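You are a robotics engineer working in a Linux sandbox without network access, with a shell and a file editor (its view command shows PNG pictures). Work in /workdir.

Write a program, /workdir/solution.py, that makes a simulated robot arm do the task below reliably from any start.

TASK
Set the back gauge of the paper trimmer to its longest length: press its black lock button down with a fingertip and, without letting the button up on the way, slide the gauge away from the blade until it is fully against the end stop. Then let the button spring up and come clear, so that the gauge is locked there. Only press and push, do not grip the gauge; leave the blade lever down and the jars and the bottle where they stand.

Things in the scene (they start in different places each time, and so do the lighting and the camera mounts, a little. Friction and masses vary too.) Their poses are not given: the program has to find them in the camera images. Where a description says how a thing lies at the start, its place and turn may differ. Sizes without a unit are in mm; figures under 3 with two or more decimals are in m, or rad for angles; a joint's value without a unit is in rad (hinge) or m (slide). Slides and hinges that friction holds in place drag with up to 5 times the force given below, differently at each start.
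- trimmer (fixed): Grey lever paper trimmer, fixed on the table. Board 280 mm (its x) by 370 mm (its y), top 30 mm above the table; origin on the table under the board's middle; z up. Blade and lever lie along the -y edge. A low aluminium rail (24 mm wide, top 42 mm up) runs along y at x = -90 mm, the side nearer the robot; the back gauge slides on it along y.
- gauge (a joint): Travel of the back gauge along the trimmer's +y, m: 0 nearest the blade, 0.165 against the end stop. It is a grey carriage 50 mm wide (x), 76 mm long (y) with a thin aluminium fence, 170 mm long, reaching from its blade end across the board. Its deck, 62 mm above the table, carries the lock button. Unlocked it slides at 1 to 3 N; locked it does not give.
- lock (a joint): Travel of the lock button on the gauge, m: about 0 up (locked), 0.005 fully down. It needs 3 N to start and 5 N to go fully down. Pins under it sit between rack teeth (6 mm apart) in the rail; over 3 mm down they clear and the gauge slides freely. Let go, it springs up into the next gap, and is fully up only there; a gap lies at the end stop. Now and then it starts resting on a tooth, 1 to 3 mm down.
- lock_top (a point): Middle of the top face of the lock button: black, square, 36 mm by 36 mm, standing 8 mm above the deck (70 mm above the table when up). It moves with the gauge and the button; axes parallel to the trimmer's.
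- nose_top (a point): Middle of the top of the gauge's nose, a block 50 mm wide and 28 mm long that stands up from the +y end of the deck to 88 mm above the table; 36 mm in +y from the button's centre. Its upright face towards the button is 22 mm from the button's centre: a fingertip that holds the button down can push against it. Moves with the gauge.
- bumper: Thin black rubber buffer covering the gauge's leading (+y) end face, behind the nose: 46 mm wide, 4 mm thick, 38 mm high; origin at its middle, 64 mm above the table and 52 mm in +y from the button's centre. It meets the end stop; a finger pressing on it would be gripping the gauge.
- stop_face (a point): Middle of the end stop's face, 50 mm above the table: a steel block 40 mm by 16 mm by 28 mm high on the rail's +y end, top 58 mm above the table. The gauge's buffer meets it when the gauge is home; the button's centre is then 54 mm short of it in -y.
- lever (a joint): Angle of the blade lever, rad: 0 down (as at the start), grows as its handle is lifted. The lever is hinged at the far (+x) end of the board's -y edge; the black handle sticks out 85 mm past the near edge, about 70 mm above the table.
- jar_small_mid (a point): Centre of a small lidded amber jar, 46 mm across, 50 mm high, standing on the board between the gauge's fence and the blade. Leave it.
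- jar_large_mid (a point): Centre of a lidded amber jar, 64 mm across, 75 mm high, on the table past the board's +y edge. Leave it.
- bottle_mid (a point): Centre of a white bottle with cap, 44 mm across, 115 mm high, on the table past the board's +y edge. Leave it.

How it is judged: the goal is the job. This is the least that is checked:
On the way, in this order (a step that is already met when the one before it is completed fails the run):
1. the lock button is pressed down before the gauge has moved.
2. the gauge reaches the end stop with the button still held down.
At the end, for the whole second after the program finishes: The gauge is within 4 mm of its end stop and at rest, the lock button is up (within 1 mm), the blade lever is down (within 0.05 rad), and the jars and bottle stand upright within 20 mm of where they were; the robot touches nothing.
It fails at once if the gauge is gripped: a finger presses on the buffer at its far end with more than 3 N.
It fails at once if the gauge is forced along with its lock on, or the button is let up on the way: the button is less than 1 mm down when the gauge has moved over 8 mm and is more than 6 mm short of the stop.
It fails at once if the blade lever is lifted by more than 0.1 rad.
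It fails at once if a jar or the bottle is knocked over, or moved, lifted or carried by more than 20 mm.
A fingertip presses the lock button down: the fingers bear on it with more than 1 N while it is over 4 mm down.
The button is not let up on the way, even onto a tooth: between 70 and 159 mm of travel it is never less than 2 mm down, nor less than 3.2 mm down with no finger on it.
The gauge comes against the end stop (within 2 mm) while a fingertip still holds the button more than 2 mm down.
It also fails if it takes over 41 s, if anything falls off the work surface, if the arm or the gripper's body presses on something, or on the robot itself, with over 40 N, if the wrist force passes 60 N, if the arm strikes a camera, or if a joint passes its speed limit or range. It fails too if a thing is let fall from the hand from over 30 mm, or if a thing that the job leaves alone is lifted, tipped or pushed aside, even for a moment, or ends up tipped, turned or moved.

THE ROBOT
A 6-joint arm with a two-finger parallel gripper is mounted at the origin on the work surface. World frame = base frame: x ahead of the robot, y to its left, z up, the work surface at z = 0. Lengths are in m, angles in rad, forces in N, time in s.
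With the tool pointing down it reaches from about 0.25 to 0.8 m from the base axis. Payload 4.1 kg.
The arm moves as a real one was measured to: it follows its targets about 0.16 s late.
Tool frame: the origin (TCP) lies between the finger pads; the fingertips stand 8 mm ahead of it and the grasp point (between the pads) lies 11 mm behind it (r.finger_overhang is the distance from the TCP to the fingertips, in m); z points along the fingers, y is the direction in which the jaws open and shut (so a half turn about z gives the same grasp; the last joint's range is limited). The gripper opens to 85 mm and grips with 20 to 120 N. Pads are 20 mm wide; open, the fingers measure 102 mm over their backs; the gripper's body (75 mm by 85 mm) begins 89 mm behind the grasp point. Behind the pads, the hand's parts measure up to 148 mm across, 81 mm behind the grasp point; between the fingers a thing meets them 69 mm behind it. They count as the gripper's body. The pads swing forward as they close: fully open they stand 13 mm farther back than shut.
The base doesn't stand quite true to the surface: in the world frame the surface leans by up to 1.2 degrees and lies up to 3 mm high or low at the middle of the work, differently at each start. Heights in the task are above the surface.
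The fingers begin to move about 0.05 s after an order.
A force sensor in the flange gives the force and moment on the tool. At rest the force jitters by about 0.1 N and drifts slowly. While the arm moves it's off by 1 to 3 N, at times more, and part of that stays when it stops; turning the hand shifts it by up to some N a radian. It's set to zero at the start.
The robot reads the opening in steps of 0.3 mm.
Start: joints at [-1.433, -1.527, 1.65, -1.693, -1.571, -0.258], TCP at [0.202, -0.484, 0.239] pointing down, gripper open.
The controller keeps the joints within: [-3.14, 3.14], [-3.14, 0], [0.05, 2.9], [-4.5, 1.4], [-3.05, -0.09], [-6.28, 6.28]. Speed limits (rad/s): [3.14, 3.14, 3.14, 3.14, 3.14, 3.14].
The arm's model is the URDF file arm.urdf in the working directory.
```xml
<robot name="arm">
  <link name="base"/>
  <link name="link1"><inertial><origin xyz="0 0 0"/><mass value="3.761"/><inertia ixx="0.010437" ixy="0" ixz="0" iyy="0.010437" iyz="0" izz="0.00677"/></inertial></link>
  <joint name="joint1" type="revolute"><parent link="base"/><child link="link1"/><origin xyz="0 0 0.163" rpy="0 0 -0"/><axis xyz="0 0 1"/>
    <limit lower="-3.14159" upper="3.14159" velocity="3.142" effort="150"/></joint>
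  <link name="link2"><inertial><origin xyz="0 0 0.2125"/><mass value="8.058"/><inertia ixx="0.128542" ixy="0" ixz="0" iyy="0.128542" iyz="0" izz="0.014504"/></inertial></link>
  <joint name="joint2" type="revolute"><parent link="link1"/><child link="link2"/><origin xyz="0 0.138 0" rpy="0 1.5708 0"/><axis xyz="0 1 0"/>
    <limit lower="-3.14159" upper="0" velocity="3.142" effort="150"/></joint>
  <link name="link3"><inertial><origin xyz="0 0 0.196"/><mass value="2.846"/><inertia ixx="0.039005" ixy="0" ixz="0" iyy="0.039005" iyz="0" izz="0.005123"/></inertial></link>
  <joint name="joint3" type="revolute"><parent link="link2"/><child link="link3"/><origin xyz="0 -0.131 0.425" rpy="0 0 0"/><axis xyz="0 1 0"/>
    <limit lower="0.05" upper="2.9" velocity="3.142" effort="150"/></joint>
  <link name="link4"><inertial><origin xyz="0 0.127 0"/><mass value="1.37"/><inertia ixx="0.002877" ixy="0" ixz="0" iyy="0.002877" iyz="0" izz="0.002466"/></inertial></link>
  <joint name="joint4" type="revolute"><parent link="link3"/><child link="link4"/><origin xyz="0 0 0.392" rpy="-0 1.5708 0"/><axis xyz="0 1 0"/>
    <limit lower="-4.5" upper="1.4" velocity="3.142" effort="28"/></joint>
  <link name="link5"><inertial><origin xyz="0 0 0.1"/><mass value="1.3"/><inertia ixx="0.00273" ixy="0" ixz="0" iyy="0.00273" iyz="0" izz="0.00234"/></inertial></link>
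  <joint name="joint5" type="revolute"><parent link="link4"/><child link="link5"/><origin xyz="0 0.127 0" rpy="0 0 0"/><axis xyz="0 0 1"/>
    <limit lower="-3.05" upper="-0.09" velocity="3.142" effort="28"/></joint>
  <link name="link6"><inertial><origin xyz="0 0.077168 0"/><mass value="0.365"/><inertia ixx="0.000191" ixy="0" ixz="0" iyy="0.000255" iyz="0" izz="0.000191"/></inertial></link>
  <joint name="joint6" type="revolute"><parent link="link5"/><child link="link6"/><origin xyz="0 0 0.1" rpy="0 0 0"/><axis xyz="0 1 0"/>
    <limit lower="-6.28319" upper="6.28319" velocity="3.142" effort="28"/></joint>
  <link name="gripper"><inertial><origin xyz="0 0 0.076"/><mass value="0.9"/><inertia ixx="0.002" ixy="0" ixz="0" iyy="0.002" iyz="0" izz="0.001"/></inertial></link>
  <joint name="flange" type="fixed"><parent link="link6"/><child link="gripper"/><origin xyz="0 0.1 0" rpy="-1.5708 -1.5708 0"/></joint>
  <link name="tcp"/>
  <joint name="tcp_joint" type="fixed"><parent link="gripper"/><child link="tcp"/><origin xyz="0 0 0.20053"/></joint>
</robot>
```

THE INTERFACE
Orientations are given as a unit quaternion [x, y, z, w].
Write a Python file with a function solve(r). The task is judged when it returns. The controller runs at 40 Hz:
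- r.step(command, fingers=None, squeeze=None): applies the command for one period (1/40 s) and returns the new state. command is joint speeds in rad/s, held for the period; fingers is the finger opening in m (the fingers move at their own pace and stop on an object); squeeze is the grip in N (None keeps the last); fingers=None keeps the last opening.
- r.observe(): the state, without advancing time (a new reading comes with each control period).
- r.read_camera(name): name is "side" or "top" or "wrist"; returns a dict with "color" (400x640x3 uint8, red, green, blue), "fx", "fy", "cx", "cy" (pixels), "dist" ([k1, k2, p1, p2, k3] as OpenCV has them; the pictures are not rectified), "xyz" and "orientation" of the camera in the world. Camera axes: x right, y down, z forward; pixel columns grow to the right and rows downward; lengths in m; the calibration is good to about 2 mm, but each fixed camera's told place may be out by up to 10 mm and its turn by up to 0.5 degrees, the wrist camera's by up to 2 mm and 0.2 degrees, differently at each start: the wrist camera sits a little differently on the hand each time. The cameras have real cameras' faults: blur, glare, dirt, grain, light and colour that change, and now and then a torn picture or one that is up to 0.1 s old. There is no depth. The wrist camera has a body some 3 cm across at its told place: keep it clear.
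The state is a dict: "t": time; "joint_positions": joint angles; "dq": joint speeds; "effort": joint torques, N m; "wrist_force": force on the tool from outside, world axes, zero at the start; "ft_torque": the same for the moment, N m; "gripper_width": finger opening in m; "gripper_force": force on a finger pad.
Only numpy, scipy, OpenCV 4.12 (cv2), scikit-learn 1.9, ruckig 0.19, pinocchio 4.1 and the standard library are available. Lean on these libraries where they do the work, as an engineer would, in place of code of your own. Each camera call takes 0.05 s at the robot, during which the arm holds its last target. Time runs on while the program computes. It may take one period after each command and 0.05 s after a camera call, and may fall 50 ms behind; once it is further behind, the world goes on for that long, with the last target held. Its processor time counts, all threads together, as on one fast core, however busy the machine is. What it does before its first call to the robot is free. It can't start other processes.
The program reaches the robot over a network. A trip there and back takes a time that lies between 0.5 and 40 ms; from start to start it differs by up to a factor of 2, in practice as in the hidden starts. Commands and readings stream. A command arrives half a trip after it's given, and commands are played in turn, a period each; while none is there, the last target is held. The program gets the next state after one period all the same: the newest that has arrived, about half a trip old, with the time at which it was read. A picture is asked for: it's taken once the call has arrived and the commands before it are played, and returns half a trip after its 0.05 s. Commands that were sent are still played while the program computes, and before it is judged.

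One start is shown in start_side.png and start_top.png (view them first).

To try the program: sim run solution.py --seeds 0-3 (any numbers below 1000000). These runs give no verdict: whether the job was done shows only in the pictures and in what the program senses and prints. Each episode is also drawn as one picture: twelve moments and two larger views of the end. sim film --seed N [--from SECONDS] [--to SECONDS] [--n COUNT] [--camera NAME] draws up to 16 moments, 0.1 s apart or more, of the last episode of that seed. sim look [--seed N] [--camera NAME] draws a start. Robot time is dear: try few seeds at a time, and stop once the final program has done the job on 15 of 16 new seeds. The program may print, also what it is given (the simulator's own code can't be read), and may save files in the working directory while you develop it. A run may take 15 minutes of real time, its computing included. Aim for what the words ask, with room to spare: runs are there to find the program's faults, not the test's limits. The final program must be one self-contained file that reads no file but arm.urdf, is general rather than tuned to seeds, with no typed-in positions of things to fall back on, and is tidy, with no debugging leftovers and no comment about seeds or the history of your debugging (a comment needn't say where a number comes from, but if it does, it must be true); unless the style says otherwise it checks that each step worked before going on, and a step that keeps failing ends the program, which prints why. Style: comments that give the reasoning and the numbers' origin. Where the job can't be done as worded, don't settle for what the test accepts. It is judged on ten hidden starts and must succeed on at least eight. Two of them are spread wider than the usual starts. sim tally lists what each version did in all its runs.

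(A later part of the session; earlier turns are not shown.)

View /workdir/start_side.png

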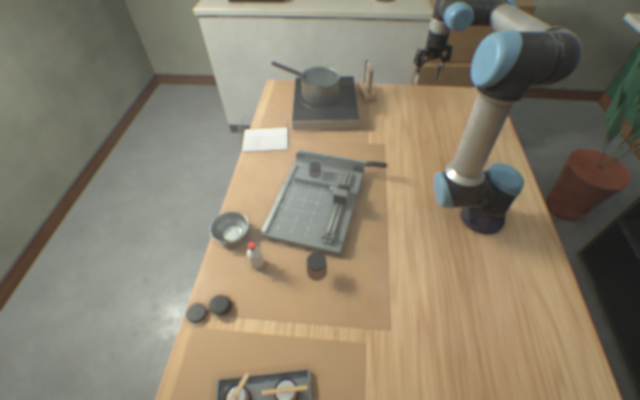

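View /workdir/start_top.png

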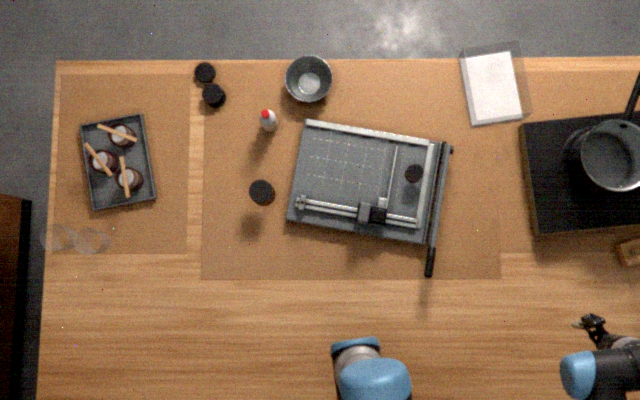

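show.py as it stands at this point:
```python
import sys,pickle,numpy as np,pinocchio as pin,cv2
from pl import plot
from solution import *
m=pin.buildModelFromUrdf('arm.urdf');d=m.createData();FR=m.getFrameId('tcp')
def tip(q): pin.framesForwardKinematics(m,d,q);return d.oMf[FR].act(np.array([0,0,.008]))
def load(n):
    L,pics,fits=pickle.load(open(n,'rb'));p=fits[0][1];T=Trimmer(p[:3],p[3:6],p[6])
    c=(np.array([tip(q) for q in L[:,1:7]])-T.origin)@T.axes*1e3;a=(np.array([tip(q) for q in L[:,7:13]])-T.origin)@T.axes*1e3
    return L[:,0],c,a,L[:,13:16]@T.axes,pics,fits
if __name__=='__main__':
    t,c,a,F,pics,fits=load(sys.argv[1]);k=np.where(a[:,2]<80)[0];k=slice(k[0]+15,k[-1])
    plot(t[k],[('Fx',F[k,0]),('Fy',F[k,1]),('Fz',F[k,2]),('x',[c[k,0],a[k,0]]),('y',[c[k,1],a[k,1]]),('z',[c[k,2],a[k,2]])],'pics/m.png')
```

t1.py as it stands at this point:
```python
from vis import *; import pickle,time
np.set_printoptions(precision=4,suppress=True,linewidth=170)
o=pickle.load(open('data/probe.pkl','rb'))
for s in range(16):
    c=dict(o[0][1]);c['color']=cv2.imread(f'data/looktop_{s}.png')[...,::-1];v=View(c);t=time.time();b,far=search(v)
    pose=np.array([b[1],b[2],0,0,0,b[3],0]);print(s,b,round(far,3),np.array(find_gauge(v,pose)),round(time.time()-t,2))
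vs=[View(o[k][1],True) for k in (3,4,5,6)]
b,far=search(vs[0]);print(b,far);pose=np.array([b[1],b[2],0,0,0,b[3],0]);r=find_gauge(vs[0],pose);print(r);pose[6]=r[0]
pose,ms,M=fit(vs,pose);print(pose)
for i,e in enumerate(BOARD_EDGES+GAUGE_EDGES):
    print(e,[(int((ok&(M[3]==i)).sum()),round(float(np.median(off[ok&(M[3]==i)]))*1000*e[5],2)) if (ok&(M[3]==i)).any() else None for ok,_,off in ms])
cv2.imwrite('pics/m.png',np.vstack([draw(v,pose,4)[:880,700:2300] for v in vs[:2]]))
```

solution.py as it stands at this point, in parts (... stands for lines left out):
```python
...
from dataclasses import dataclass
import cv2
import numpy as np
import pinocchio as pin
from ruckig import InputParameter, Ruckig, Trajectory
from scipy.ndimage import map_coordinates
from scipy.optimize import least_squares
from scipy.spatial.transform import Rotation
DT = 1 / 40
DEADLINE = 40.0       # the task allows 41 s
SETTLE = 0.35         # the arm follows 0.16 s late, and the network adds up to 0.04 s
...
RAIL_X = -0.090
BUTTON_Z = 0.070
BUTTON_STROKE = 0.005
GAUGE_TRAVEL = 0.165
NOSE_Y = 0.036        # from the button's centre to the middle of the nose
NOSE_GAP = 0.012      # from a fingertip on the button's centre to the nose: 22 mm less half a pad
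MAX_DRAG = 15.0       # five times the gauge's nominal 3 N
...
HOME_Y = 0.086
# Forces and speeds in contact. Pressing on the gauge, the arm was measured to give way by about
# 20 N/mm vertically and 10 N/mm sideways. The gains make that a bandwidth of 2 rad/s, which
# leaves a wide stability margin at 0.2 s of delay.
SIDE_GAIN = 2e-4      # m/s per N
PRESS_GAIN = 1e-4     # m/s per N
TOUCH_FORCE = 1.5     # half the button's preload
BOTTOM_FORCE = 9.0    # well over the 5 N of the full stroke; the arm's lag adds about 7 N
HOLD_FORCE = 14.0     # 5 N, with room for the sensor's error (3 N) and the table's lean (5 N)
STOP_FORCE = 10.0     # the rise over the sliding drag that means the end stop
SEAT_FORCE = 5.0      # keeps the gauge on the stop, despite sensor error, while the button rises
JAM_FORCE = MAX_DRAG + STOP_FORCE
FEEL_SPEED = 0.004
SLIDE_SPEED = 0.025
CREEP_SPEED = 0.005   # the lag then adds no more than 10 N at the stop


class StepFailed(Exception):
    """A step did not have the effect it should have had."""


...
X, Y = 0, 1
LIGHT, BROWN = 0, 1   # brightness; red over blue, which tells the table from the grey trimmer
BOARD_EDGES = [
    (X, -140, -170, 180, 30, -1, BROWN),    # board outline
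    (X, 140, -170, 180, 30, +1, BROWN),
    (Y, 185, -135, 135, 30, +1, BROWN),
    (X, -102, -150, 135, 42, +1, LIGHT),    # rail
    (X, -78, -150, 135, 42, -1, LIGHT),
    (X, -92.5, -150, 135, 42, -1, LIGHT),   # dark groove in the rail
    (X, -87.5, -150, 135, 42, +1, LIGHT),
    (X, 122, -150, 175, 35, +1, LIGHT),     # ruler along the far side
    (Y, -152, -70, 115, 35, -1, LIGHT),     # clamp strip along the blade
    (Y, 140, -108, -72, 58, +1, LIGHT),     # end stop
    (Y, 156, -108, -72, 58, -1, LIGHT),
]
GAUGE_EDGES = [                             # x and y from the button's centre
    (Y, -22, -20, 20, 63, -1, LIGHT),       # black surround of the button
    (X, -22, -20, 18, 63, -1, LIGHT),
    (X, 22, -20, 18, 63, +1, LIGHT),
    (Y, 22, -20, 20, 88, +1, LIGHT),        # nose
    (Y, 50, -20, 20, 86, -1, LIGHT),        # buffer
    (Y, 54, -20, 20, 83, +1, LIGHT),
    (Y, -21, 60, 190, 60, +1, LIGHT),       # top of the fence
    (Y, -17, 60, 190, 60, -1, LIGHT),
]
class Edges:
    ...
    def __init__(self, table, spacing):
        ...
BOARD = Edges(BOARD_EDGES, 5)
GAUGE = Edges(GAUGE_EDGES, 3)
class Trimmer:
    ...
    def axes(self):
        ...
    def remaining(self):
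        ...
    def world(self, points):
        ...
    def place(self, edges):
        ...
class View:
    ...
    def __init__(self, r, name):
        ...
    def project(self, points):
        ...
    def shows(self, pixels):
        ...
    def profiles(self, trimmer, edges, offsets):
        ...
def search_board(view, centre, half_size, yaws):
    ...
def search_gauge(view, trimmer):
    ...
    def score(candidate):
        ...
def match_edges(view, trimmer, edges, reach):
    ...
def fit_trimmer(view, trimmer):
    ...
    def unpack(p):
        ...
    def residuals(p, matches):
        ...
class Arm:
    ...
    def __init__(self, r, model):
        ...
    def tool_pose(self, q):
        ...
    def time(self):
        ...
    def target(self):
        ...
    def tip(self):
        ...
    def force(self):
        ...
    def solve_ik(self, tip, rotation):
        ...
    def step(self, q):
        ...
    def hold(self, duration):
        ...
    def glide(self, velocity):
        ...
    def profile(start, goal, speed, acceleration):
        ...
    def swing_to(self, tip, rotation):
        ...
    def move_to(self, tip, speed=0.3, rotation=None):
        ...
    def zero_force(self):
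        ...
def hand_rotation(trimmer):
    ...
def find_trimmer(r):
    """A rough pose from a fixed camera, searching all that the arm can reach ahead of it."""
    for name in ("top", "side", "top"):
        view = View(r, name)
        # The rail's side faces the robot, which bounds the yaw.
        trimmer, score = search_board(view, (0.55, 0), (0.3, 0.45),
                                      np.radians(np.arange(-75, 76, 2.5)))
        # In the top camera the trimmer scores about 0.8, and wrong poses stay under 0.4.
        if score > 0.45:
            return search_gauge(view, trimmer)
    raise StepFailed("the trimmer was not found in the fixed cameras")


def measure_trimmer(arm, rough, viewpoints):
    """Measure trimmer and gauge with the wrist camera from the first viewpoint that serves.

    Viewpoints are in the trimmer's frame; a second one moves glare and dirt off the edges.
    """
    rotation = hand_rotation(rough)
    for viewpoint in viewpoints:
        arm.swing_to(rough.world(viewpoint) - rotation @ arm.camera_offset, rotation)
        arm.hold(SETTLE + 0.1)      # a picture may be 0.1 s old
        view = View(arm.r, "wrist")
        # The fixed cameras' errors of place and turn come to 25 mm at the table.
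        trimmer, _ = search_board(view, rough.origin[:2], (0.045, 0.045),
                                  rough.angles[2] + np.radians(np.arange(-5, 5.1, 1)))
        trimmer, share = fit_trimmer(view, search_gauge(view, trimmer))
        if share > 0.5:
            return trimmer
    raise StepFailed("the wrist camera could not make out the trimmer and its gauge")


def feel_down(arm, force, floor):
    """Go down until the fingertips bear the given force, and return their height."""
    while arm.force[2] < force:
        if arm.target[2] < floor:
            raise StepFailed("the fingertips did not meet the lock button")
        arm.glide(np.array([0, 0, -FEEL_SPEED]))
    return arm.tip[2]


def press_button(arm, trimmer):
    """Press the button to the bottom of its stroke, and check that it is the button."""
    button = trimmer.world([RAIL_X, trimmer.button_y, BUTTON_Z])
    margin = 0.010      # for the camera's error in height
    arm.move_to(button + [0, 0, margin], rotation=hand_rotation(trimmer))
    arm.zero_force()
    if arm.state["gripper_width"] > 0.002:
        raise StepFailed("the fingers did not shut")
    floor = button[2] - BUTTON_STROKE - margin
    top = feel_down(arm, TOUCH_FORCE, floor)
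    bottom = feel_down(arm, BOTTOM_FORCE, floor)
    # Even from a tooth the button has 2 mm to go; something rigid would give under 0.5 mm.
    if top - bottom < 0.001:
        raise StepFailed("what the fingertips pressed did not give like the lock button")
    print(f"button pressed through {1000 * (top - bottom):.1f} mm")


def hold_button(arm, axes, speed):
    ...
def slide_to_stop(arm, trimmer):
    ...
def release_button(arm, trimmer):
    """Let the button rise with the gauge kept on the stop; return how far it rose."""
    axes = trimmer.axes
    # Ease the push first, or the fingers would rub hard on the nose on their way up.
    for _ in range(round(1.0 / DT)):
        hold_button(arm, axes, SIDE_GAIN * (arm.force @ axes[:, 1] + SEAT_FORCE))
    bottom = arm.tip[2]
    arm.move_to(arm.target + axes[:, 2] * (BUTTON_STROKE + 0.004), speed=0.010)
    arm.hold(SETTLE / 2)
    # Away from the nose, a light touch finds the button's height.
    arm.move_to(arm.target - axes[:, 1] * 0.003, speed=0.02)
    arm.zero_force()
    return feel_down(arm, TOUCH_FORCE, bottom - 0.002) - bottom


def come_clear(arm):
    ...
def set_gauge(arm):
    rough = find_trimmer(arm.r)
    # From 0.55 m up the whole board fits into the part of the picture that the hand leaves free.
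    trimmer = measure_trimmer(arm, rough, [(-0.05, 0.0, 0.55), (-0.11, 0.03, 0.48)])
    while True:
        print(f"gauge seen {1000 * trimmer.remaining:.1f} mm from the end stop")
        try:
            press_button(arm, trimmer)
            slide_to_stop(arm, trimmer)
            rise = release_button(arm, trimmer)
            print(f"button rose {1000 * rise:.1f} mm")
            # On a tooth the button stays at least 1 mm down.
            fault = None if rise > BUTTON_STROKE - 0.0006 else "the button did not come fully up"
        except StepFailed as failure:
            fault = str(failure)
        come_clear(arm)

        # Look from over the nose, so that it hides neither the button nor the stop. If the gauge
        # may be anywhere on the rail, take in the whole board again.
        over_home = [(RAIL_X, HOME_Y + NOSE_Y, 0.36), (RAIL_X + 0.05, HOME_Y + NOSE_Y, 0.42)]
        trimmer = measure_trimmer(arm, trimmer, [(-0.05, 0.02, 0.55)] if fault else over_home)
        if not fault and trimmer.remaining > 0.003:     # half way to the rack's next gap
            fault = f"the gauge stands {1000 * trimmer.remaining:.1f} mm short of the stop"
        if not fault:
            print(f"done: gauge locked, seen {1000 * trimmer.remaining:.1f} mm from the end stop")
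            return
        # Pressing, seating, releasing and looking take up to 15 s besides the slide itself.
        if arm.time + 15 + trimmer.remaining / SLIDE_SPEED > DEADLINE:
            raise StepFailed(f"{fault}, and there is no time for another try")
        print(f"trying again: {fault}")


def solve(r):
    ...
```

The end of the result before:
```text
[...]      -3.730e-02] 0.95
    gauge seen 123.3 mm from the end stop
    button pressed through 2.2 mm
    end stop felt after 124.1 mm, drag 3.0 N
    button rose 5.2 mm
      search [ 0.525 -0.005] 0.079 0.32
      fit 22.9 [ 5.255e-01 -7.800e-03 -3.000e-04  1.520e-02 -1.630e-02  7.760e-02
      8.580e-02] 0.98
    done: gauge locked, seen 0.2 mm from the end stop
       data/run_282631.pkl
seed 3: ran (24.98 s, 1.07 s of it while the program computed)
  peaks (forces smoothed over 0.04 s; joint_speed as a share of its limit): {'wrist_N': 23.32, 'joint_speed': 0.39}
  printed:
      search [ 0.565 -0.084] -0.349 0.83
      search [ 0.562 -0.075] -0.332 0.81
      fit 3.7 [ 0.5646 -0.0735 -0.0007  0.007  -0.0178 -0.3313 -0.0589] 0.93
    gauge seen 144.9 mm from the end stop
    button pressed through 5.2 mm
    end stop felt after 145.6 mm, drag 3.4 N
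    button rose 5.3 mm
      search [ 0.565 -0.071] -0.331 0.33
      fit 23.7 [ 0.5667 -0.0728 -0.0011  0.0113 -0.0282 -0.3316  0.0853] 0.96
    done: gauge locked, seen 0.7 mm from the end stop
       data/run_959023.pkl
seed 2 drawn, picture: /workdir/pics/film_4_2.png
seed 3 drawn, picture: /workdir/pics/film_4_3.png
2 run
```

```bash
cd /workdir; python3 show.py data/run_959023.pkl
```

View /workdir/pics/m.png

View /workdir/pics/film_4_3.png

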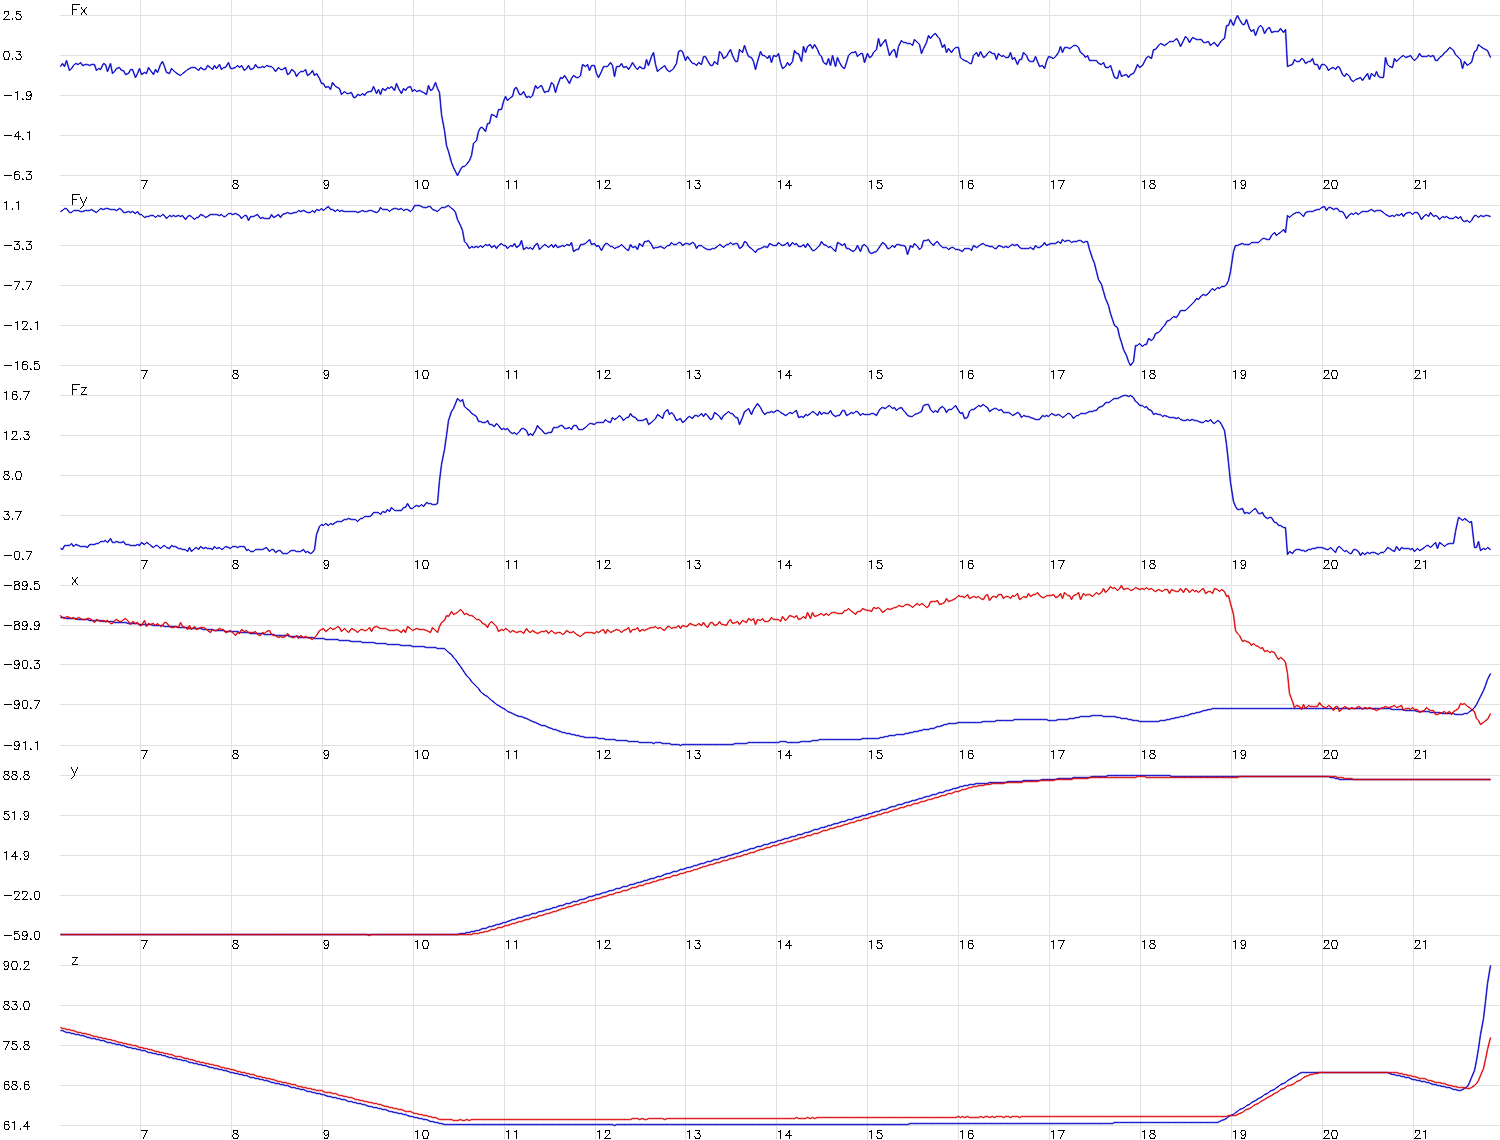

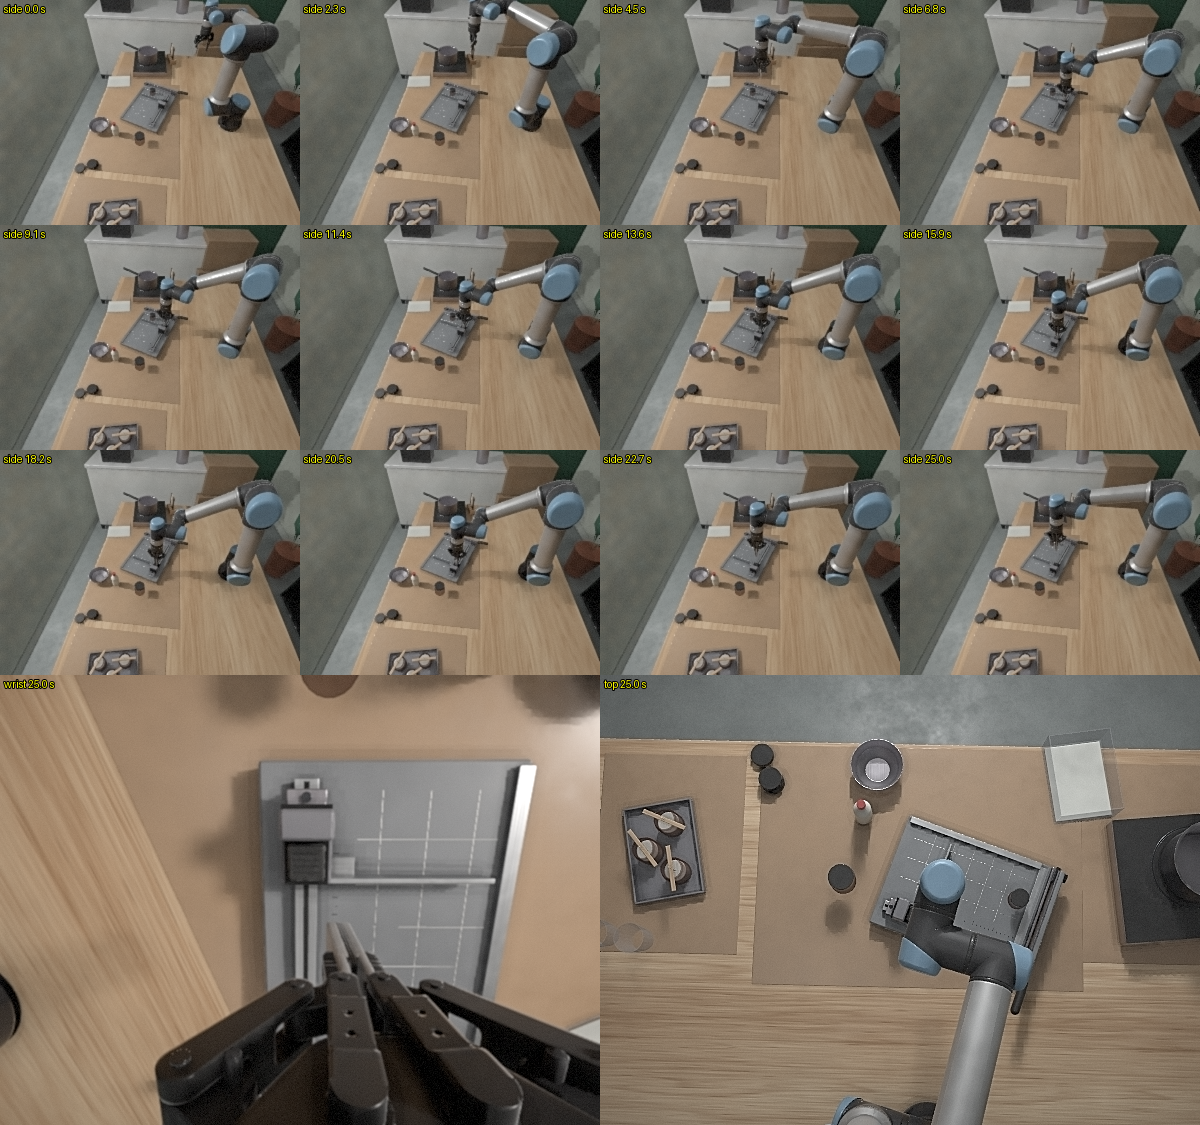

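```bash
cd /workdir; python3 - <<'E'
s=open('solution.py').read()
def rep(a,b):
    global s
    assert s.count(a)==1,a
    s=s.replace(a,b)
rep('''            return search_gauge(view, trimmer)
    raise''','''            return trimmer
    raise''')
a=s.index('def measure_trimmer');b=s.index('def feel_down')
s=s[:a]+'''def measure_trimmer(arm, guess, viewpoints, rough=False):
    """Measure trimmer and gauge with the wrist camera from the first viewpoint that serves.

    Viewpoints are in the trimmer's frame; a second one moves glare and dirt off the edges.
    """
    rotation = hand_rotation(guess)
    for viewpoint in viewpoints:
        arm.swing_to(guess.world(viewpoint) - rotation @ arm.camera_offset, rotation)
        arm.hold(SETTLE + 0.1)      # a picture may be 0.1 s old
        view = View(arm.r, "wrist")
        trimmer = guess
        if rough:   # a fixed camera's errors of place and turn come to 25 mm at the table
            trimmer, _ = search_board(view, guess.origin[:2], (0.045, 0.045),
                                      guess.angles[2] + np.radians(np.arange(-5, 5.1, 1)))
        trimmer, share = fit_trimmer(view, search_gauge(view, trimmer))
        if share > 0.6:             # a true fit finds about 0.9 of the edge points
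            return trimmer
    raise StepFailed("the wrist camera could not make out the trimmer and its gauge")


'''+s[b:]
rep('''    rough = find_trimmer(arm.r)
    # From 0.55 m up the whole board fits into the part of the picture that the hand leaves free.
    trimmer = measure_trimmer(arm, rough, [(-0.05, 0.0, 0.55), (-0.11, 0.03, 0.48)])
''','''    # From 0.55 m up the board fits into the part of the picture that the hand leaves free.
    over_board = [(-0.05, 0.0, 0.55), (-0.12, -0.02, 0.55), (0.02, 0.0, 0.52)]
    # From over the nose of a gauge that is home, the nose hides neither button nor stop.
    over_home = [(RAIL_X, HOME_Y + NOSE_Y, 0.36), (RAIL_X + 0.05, HOME_Y + NOSE_Y, 0.42)]
    trimmer = measure_trimmer(arm, find_trimmer(arm.r), over_board, rough=True)
''')
a=s.index('        # Look from over the nose');b=s.index('        if not fault and')
s=s[:a]+'        trimmer = measure_trimmer(arm, trimmer, over_board if fault else over_home)\n'+s[b:]
open('solution.py','w').write(s)
E
cat > t3.py <<'E'
from solution import *;import pickle
o=pickle.load(open('data/probe.pkl','rb'))
class R:
    def __init__(s,c):s.c=c
    def read_camera(s,n):return s.c
Y_=np.radians(np.arange(-75,76,2.5))
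def go(c,n):
    t,sc=search_board(View(R(c),n),(.55,0),(.3,.45),Y_);return np.round(t.origin[:2],3),round(t.angles[2],2),round(sc,2)
print(go(o[1][1],'side'))
for k in (1,2,3):
    c=dict(o[1][1]);c['color']=cv2.imread(f'pics/look_{k}.png')[...,::-1];print('side',k,go(c,'side'))
for k in range(16):
    c=dict(o[0][1]);c['color']=cv2.imread(f'data/looktop_{k}.png')[...,::-1];print(k,go(c,'top'))
E
python3 t3.py; sed -i '1a np.set_printoptions(suppress=True,linewidth=150)' wrap.py; cat solution.py wrap.py > dev.py; sim run dev.py --seeds 9,11,13,7
```

```text
(array([ 0.541, -0.006]), np.float64(0.0), 0.57)
side 1 (array([0.583, 0.015]), np.float64(-0.04), 0.61)
side 2 (array([0.52 , 0.012]), np.float64(0.09), 0.51)
side 3 (array([ 0.583, -0.042]), np.float64(-0.35), 0.49)
0 (array([ 0.55 , -0.018]), np.float64(0.0), 0.85)
1 (array([0.583, 0.009]), np.float64(-0.09), 0.86)
2 (array([ 0.529, -0.006]), np.float64(0.04), 0.81)
3 (array([ 0.586, -0.102]), np.float64(-0.35), 0.78)
4 (array([ 0.523, -0.015]), np.float64(-0.26), 0.83)
5 (array([0.523, 0.105]), np.float64(0.31), 0.83)
6 (array([0.556, 0.   ]), np.float64(-0.22), 0.79)
7 (array([0.583, 0.021]), np.float64(-0.39), 0.81)
8 (array([0.544, 0.051]), np.float64(0.17), 0.79)
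9 (array([0.601, 0.039]), np.float64(0.04), 0.79)
10 (array([0.577, 0.051]), np.float64(-0.26), 0.8)
11 (array([ 0.538, -0.054]), np.float64(-0.31), 0.65)
12 (array([0.598, 0.156]), np.float64(-0.13), 0.82)
13 (array([0.529, 0.087]), np.float64(0.31), 0.79)
14 (array([0.604, 0.024]), np.float64(-0.13), 0.82)
15 (array([0.577, 0.132]), np.float64(-0.13), 0.87)
seed 9: ran (23.77 s, 0.99 s of it while the program computed)
  peaks (forces smoothed over 0.04 s; joint_speed as a share of its limit): {'wrist_N': 21.07, 'joint_speed': 0.37}
  printed:
      search [0.61  0.045] 0.044 0.81
      search [0.601 0.045] 0.044 0.71
      fit 3.9 [ 0.5996  0.043   0.0006 -0.0077  0.0107  0.0447 -0.0324] 0.95
    gauge seen 118.4 mm from the end stop
    button pressed through 2.4 mm
    end stop felt after 118.8 mm, drag 3.4 N
    button rose 5.4 mm
      fit 22.5 [ 0.6011  0.0436  0.0008 -0.0056  0.0011  0.0435  0.0849] 0.97
    done: gauge locked, seen 1.1 mm from the end stop
       data/run_230629.pkl
seed 11: ran (24.55 s, 1.07 s of it while the program computed)
  peaks (forces smoothed over 0.04 s; joint_speed as a share of its limit): {'wrist_N': 23.15, 'joint_speed': 0.39}
  printed:
      search [ 0.523 -0.033] -0.262 0.77
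      search [ 0.535 -0.033] -0.279 0.77
      fit 3.8 [ 0.5368 -0.0348 -0.0015 -0.0066 -0.0094 -0.2761 -0.0575] 0.98
    gauge seen 143.5 mm from the end stop
    button pressed through 5.2 mm
    end stop felt after 144.3 mm, drag 3.8 N
    button rose 5.3 mm
      fit 23.2 [ 0.5379 -0.0339 -0.0017 -0.0006 -0.0195 -0.2761  0.0857] 0.98
    done: gauge locked, seen 0.3 mm from the end stop
       data/run_824571.pkl
seed 13: ran (24.87 s, 0.99 s of it while the program computed)
  peaks (forces smoothed over 0.04 s; joint_speed as a share of its limit): {'wrist_N': 18.01, 'joint_speed': 0.38}
  printed:
      search [0.526 0.108] 0.305 0.8
      search [0.514 0.105] 0.323 0.72
      fit 4.0 [ 0.5164  0.1013  0.0026  0.0076  0.0002  0.3293 -0.0616] 0.95
    gauge seen 147.6 mm from the end stop
    button pressed through 2.2 mm
    end stop felt after 148.1 mm, drag 2.9 N
    button rose 5.4 mm
      fit 23.6 [ 0.5171  0.1019  0.0036  0.0114 -0.0015  0.3289  0.0848] 0.96
    done: gauge locked, seen 1.2 mm from the end stop
       data/run_16746.pkl
seed 7: ran (24.31 s, 1.0 s of it while the program computed)
  peaks (forces smoothed over 0.04 s; joint_speed as a share of its limit): {'wrist_N': 24.86, 'joint_speed': 0.33}
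  printed:
      search [0.58  0.045] -0.349 0.79
      search [0.577 0.048] -0.367 0.78
      fit 3.7 [ 0.5781  0.0486  0.003   0.0144 -0.0048 -0.3632 -0.0519] 0.93
    gauge seen 137.9 mm from the end stop
    button pressed through 5.2 mm
    end stop felt after 138.5 mm, drag 3.4 N
    button rose 5.3 mm
      fit 23.0 [ 0.5798  0.0494  0.0046  0.0123 -0.0116 -0.3622  0.0853] 0.98
    done: gauge locked, seen 0.7 mm from the end stop
       data/run_341575.pkl
seed 7 drawn, picture: /workdir/pics/film_8_7.png
seed 9 drawn, picture: /workdir/pics/film_8_9.png
seed 11 drawn, picture: /workdir/pics/film_8_11.png
seed 13 drawn, picture: /workdir/pics/film_8_13.png
4 run
```

```bash
cd /workdir; python3 - <<'E'
s=open('solution.py').read()
def rep(a,b):
    global s
    assert s.count(a)==1,a
    s=s.replace(a,b)
rep('''FEEL_SPEED = 0.004
SLIDE_SPEED = 0.025
''','''APPROACH_SPEED = 0.007  # the lag is then 1.4 mm, less than the stroke left from a tooth (2 mm)
FEEL_SPEED = 0.004
SLIDE_SPEED = 0.030
''')
rep("def feel_down(arm, force, floor):","def feel_down(arm, force, floor, speed=FEEL_SPEED):")
rep("[0, 0, -FEEL_SPEED]","[0, 0, -speed]")
rep("top = feel_down(arm, TOUCH_FORCE, floor)","top = feel_down(arm, TOUCH_FORCE, floor, APPROACH_SPEED)")
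rep("the table's lean (5 N)","a slope of 1 degree (5 N)")
rep('''    for _ in range(round(1.0 / DT)):
        hold_button(arm, axes, SIDE_GAIN * (arm.force @ axes[:, 1] + SEAT_FORCE))
''','''    for _ in range(round(2.0 / DT)):
        excess = -arm.force @ axes[:, 1] - SEAT_FORCE
        if excess < 2:
            break
        hold_button(arm, axes, -SIDE_GAIN * excess)
''')
rep("In the top camera the trimmer scores about 0.8, and wrong poses stay under 0.4.","Measured scores: about 0.8 from the top, 0.5 to 0.6 from the side, wrong poses under 0.4.")
open('solution.py','w').write(s)
E
cat solution.py wrap.py > dev.py; cat >> dev.py <<'E'
_rb=release_button;_n=[0]
def release_button(a,t):
    o=_rb(a,t);_n[0]+=1
    return o if _n[0]>1 else 0.002
E
sim run dev.py --seeds 5 | tee /tmp/o; python3 show.py $(grep -o 'data/run.*pkl' /tmp/o)
```

View /workdir/pics/m.png

```text
seed 5: ran (38.18 s, 1.02 s of it while the program computed)
  peaks (forces smoothed over 0.04 s; joint_speed as a share of its limit): {'wrist_N': 30.4, 'joint_speed': 0.38}
  printed:
      search [0.511 0.105] 0.262 0.78
      search [0.511 0.108] 0.297 0.77
      fit 3.9 [ 0.5103  0.109   0.0002  0.0165 -0.0114  0.2927 -0.0617] 0.94
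    gauge seen 147.7 mm from the end stop
    button pressed through 2.3 mm
    end stop felt after 150.8 mm, drag 0.6 N
    button rose 2.0 mm
      fit 22.1 [0.5105 0.1084 0.0012 0.0165 0.0001 0.2925 0.0858] 0.89
    trying again: the button did not come fully up
    gauge seen 0.2 mm from the end stop
    button pressed through 5.1 mm
    end stop felt after 12.9 mm, drag 15.0 N
    button rose 5.5 mm
      fit 36.9 [ 0.511   0.1102  0.0005  0.013  -0.0188  0.2917  0.0847] 0.98
    done: gauge locked, seen 1.3 mm from the end stop
       data/run_340215.pkl
seed 5 drawn, picture: /workdir/pics/film_9_5.png
1 run
```

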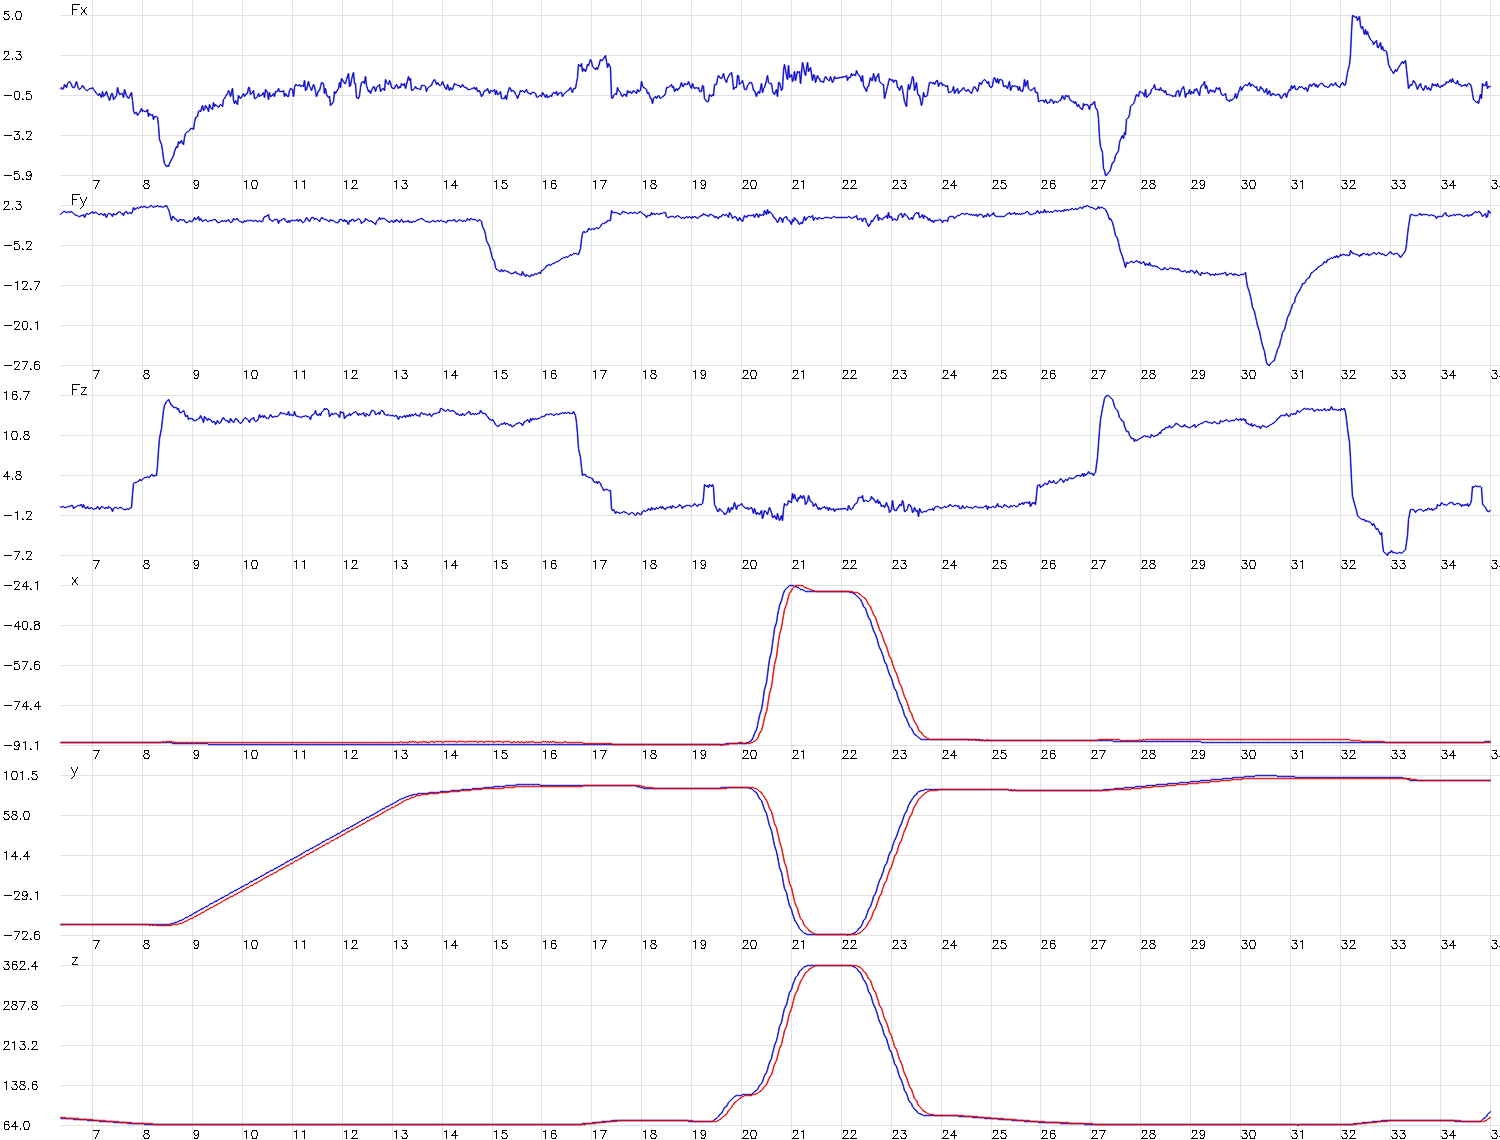

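```bash
cd /workdir; python3 - <<'E'
s=open('solution.py').read()
s=s.replace("looking take up to 15 s besides the slide itself.","looking were timed at 15 s besides the slide itself.").replace("arm.time + 15 +","arm.time + 15.5 +")
open('solution.py','w').write(s)
E
awk 'length>100' solution.py; sim run solution.py --seeds 1000-1007
```

```text
seed 1000: ran (22.29 s, 1.06 s of it while the program computed)
  peaks (forces smoothed over 0.04 s; joint_speed as a share of its limit): {'wrist_N': 24.38, 'joint_speed': 0.38}
  printed:
    gauge seen 126.7 mm from the end stop
    button pressed through 5.1 mm
    end stop felt after 127.2 mm, drag 3.8 N
    button rose 5.3 mm
    done: gauge locked, seen 0.5 mm from the end stop
seed 1001: ran (25.82 s, 1.08 s of it while the program computed)
  peaks (forces smoothed over 0.04 s; joint_speed as a share of its limit): {'wrist_N': 20.94, 'joint_speed': 0.43}
  printed:
    gauge seen 146.3 mm from the end stop
    button pressed through 2.1 mm
    end stop felt after 161.5 mm, drag 3.8 N
    button rose 5.5 mm
    done: gauge locked, seen 0.4 mm from the end stop
seed 1002: ran (22.67 s, 0.98 s of it while the program computed)
  peaks (forces smoothed over 0.04 s; joint_speed as a share of its limit): {'wrist_N': 18.95, 'joint_speed': 0.4}
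  printed:
    gauge seen 134.3 mm from the end stop
    button pressed through 2.2 mm
    end stop felt after 135.9 mm, drag 3.0 N
    button rose 5.4 mm
    done: gauge locked, seen 0.7 mm from the end stop
seed 1003: ran (21.52 s, 1.06 s of it while the program computed)
  peaks (forces smoothed over 0.04 s; joint_speed as a share of its limit): {'wrist_N': 22.19, 'joint_speed': 0.35}
  printed:
    gauge seen 116.6 mm from the end stop
    button pressed through 2.3 mm
    end stop felt after 117.0 mm, drag 2.5 N
    button rose 5.2 mm
    done: gauge locked, seen 0.5 mm from the end stop
seed 1004: ran (22.06 s, 1.05 s of it while the program computed)
  peaks (forces smoothed over 0.04 s; joint_speed as a share of its limit): {'wrist_N': 22.61, 'joint_speed': 0.39}
  printed:
    gauge seen 121.9 mm from the end stop
    button pressed through 2.4 mm
    end stop felt after 123.0 mm, drag 1.6 N
    button rose 5.2 mm
    done: gauge locked, seen 0.4 mm from the end stop
seed 1005: ran (22.53 s, 1.05 s of it while the program computed)
  peaks (forces smoothed over 0.04 s; joint_speed as a share of its limit): {'wrist_N': 19.84, 'joint_speed': 0.37}
  printed:
    gauge seen 113.8 mm from the end stop
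    button pressed through 5.0 mm
    end stop felt after 115.3 mm, drag 1.7 N
    button rose 5.3 mm
    done: gauge locked, seen 1.3 mm from the end stop
seed 1006: ran (21.09 s, 0.96 s of it while the program computed)
  peaks (forces smoothed over 0.04 s; joint_speed as a share of its limit): {'wrist_N': 23.49, 'joint_speed': 0.36}
  printed:
    gauge seen 115.0 mm from the end stop
    button pressed through 5.1 mm
    end stop felt after 114.9 mm, drag 2.5 N
    button rose 5.3 mm
    done: gauge locked, seen 0.8 mm from the end stop
seed 1007: ran (22.57 s, 1.14 s of it while the program computed)
  peaks (forces smoothed over 0.04 s; joint_speed as a share of its limit): {'wrist_N': 20.44, 'joint_speed': 0.36}
  printed:
    gauge seen 122.9 mm from the end stop
    button pressed through 2.3 mm
    end stop felt after 124.5 mm, drag 4.2 N
    button rose 5.4 mm
    done: gauge locked, seen 0.2 mm from the end stop
seed 1000 drawn, picture: /workdir/pics/film_17_1000.png
seed 1001 drawn, picture: /workdir/pics/film_17_1001.png
seed 1002 drawn, picture: /workdir/pics/film_17_1002.png
seed 1003 drawn, picture: /workdir/pics/film_17_1003.png
seed 1004 drawn, picture: /workdir/pics/film_17_1004.png
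seed 1005 drawn, picture: /workdir/pics/film_17_1005.png
seed 1006 drawn, picture: /workdir/pics/film_17_1006.png
seed 1007 drawn, picture: /workdir/pics/film_17_1007.png
8 run
```

```bash
cd /workdir; sim run solution.py --seeds 1008-1015; sim tally; python3 -c "
import cv2,glob,numpy as np
ims=[]
for s in range(1000,1016):
    i=cv2.imread(glob.glob(f'pics/film_*_{s}.png')[0]); a=i[690:960,200:560]; b=cv2.resize(i[720:1060,780:1120],(270,270)); x=np.hstack([a[:,:220],b]).copy(); cv2.putText(x,str(s),(4,18),0,.6,(0,255,255),2); ims.append(x)
cv2.imwrite('pics/m.png',np.vstack([np.hstack(ims[k*4:k*4+4]) for k in range(4)]))"
```

View /workdir/pics/m.png

```text
seed 1008: ran (21.07 s, 1.09 s of it while the program computed)
  peaks (forces smoothed over 0.04 s; joint_speed as a share of its limit): {'wrist_N': 20.31, 'joint_speed': 0.36}
  printed:
    gauge seen 106.6 mm from the end stop
    button pressed through 2.4 mm
    end stop felt after 106.7 mm, drag 1.5 N
    button rose 5.6 mm
    done: gauge locked, seen 0.9 mm from the end stop
seed 1009: ran (21.5 s, 1.14 s of it while the program computed)
  peaks (forces smoothed over 0.04 s; joint_speed as a share of its limit): {'wrist_N': 23.21, 'joint_speed': 0.39}
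  printed:
    gauge seen 114.9 mm from the end stop
    button pressed through 5.1 mm
    end stop felt after 115.1 mm, drag 2.5 N
    button rose 5.3 mm
    done: gauge locked, seen 1.1 mm from the end stop
seed 1010: ran (21.39 s, 1.06 s of it while the program computed)
  peaks (forces smoothed over 0.04 s; joint_speed as a share of its limit): {'wrist_N': 19.03, 'joint_speed': 0.37}
  printed:
    gauge seen 112.0 mm from the end stop
    button pressed through 2.3 mm
    end stop felt after 112.7 mm, drag 3.0 N
    button rose 5.3 mm
    done: gauge locked, seen 0.9 mm from the end stop
seed 1011: ran (22.54 s, 1.03 s of it while the program computed)
  peaks (forces smoothed over 0.04 s; joint_speed as a share of its limit): {'wrist_N': 21.32, 'joint_speed': 0.36}
  printed:
    gauge seen 144.8 mm from the end stop
    button pressed through 5.1 mm
    end stop felt after 144.9 mm, drag 2.1 N
    button rose 5.2 mm
    done: gauge locked, seen 0.1 mm from the end stop
seed 1012: ran (22.19 s, 1.03 s of it while the program computed)
  peaks (forces smoothed over 0.04 s; joint_speed as a share of its limit): {'wrist_N': 19.73, 'joint_speed': 0.38}
  printed:
    gauge seen 125.7 mm from the end stop
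    button pressed through 5.1 mm
    end stop felt after 126.5 mm, drag 0.8 N
    button rose 5.3 mm
    done: gauge locked, seen 0.7 mm from the end stop
seed 1013: ran (21.58 s, 1.02 s of it while the program computed)
  peaks (forces smoothed over 0.04 s; joint_speed as a share of its limit): {'wrist_N': 23.09, 'joint_speed': 0.38}
  printed:
    gauge seen 118.3 mm from the end stop
    button pressed through 2.4 mm
    end stop felt after 118.8 mm, drag 2.8 N
    button rose 5.3 mm
    done: gauge locked, seen -0.0 mm from the end stop
seed 1014: ran (26.68 s, 1.02 s of it while the program computed)
  peaks (forces smoothed over 0.04 s; joint_speed as a share of its limit): {'wrist_N': 19.85, 'joint_speed': 0.45}
  printed:
    gauge seen 125.9 mm from the end stop
    button pressed through 5.2 mm
    end stop felt after 140.1 mm, drag 4.3 N
    button rose 5.5 mm
    done: gauge locked, seen 1.4 mm from the end stop
seed 1015: ran (23.02 s, 1.02 s of it while the program computed)
  peaks (forces smoothed over 0.04 s; joint_speed as a share of its limit): {'wrist_N': 22.86, 'joint_speed': 0.38}
  printed:
    gauge seen 149.8 mm from the end stop
    button pressed through 5.1 mm
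    end stop felt after 150.6 mm, drag 4.0 N
    button rose 5.3 mm
    done: gauge locked, seen 0.9 mm from the end stop
seed 1008 drawn, picture: /workdir/pics/film_25_1008.png
seed 1009 drawn, picture: /workdir/pics/film_25_1009.png
seed 1010 drawn, picture: /workdir/pics/film_25_1010.png
seed 1011 drawn, picture: /workdir/pics/film_25_1011.png
seed 1012 drawn, picture: /workdir/pics/film_25_1012.png
seed 1013 drawn, picture: /workdir/pics/film_25_1013.png
seed 1014 drawn, picture: /workdir/pics/film_25_1014.png
seed 1015 drawn, picture: /workdir/pics/film_25_1015.png
8 run
version 1, probe.py: 1 runs, on seeds 0; peak wrist force 1 N, highest fall 0 mm, largest shift of a thing to be left alone 0 mm
version 2, exp.py: 1 runs, on seeds 1; peak wrist force 36 N, highest fall 0 mm, largest shift of a thing to be left alone 0 mm
version 3, dev.py: 2 runs, on seeds 2-3; peak wrist force 23 N, highest fall 0 mm, largest shift of a thing to be left alone 0 mm
version 4, dev.py: 4 runs, on seeds 7,9,11,13; peak wrist force 25 N, highest fall 0 mm, largest shift of a thing to be left alone 0 mm
version 5, dev.py: 1 runs, on seeds 5; peak wrist force 30 N, highest fall 0 mm, largest shift of a thing to be left alone 0 mm
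version 6, solution.py as it stands: 16 runs, on seeds 1000-1015; peak wrist force 24 N, highest fall 0 mm, largest shift of a thing to be left alone 0 mm
```

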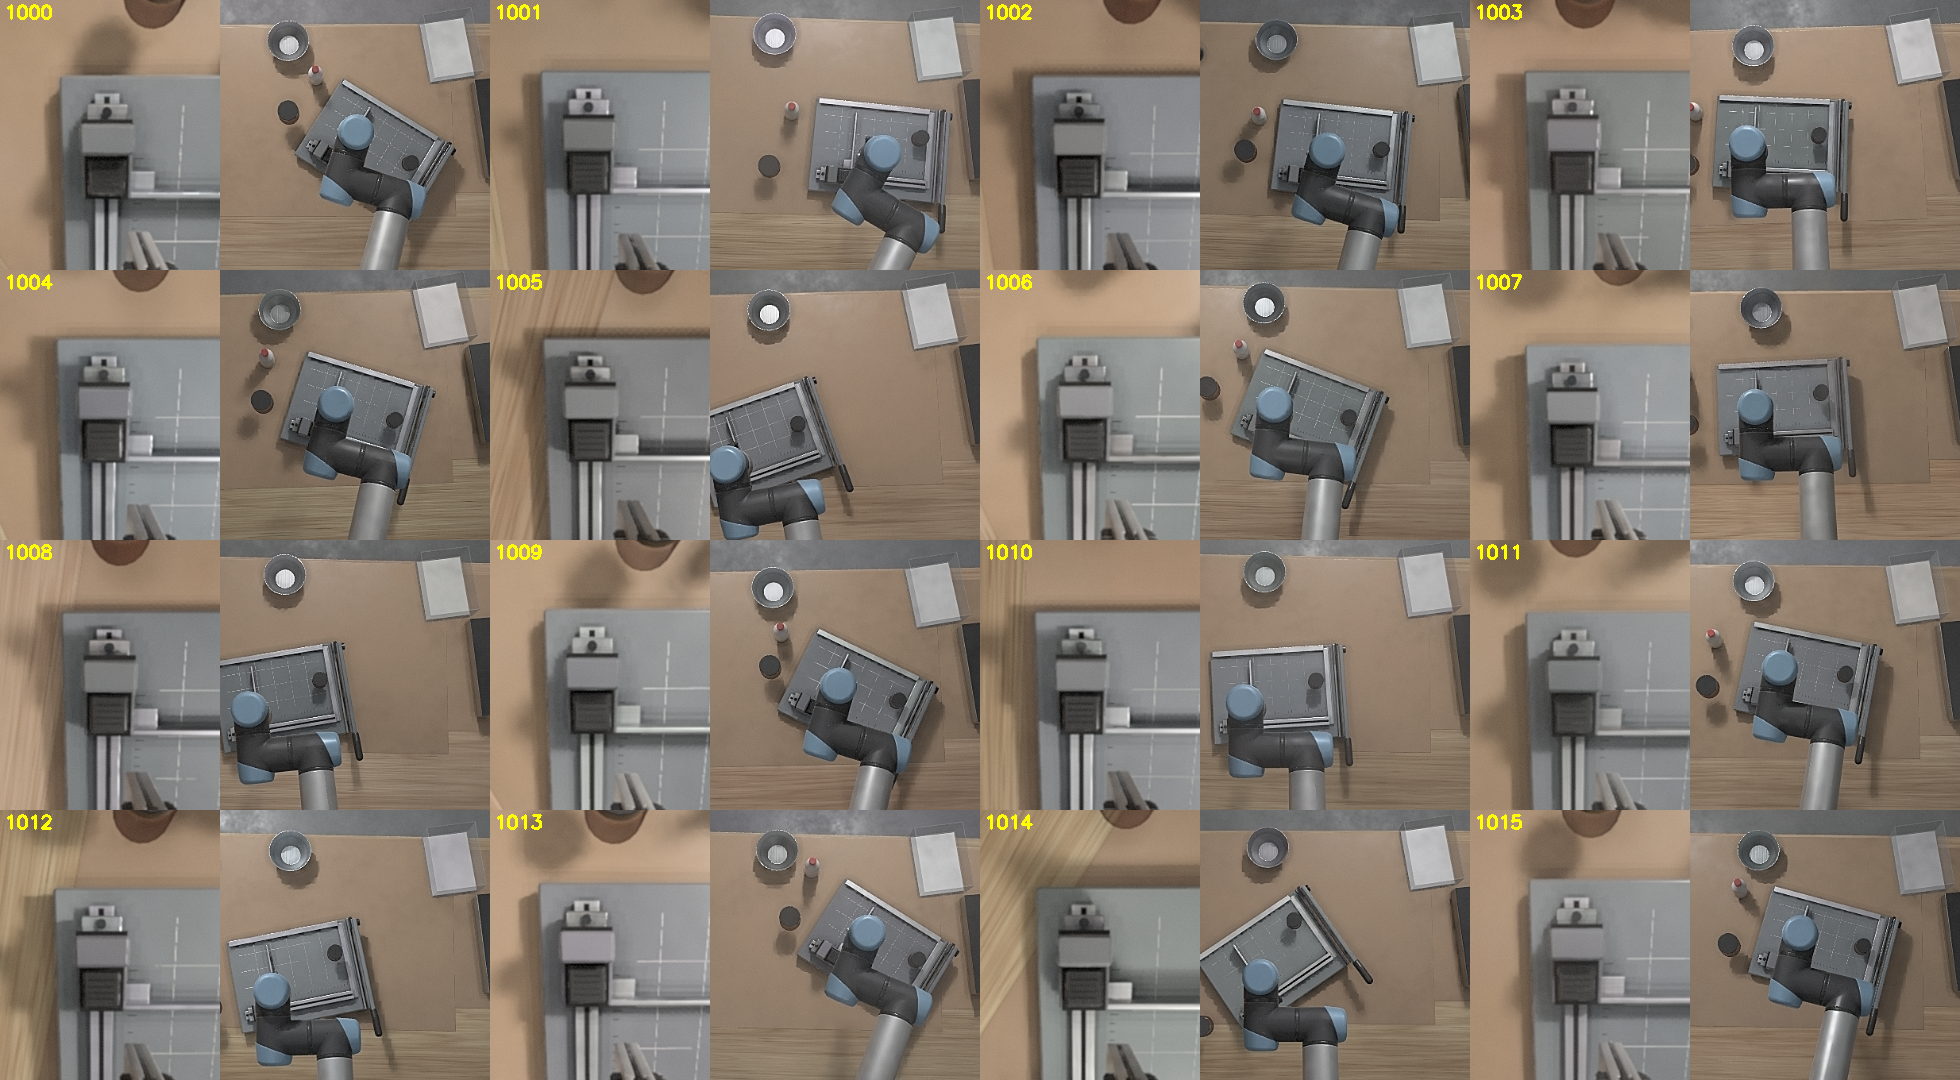

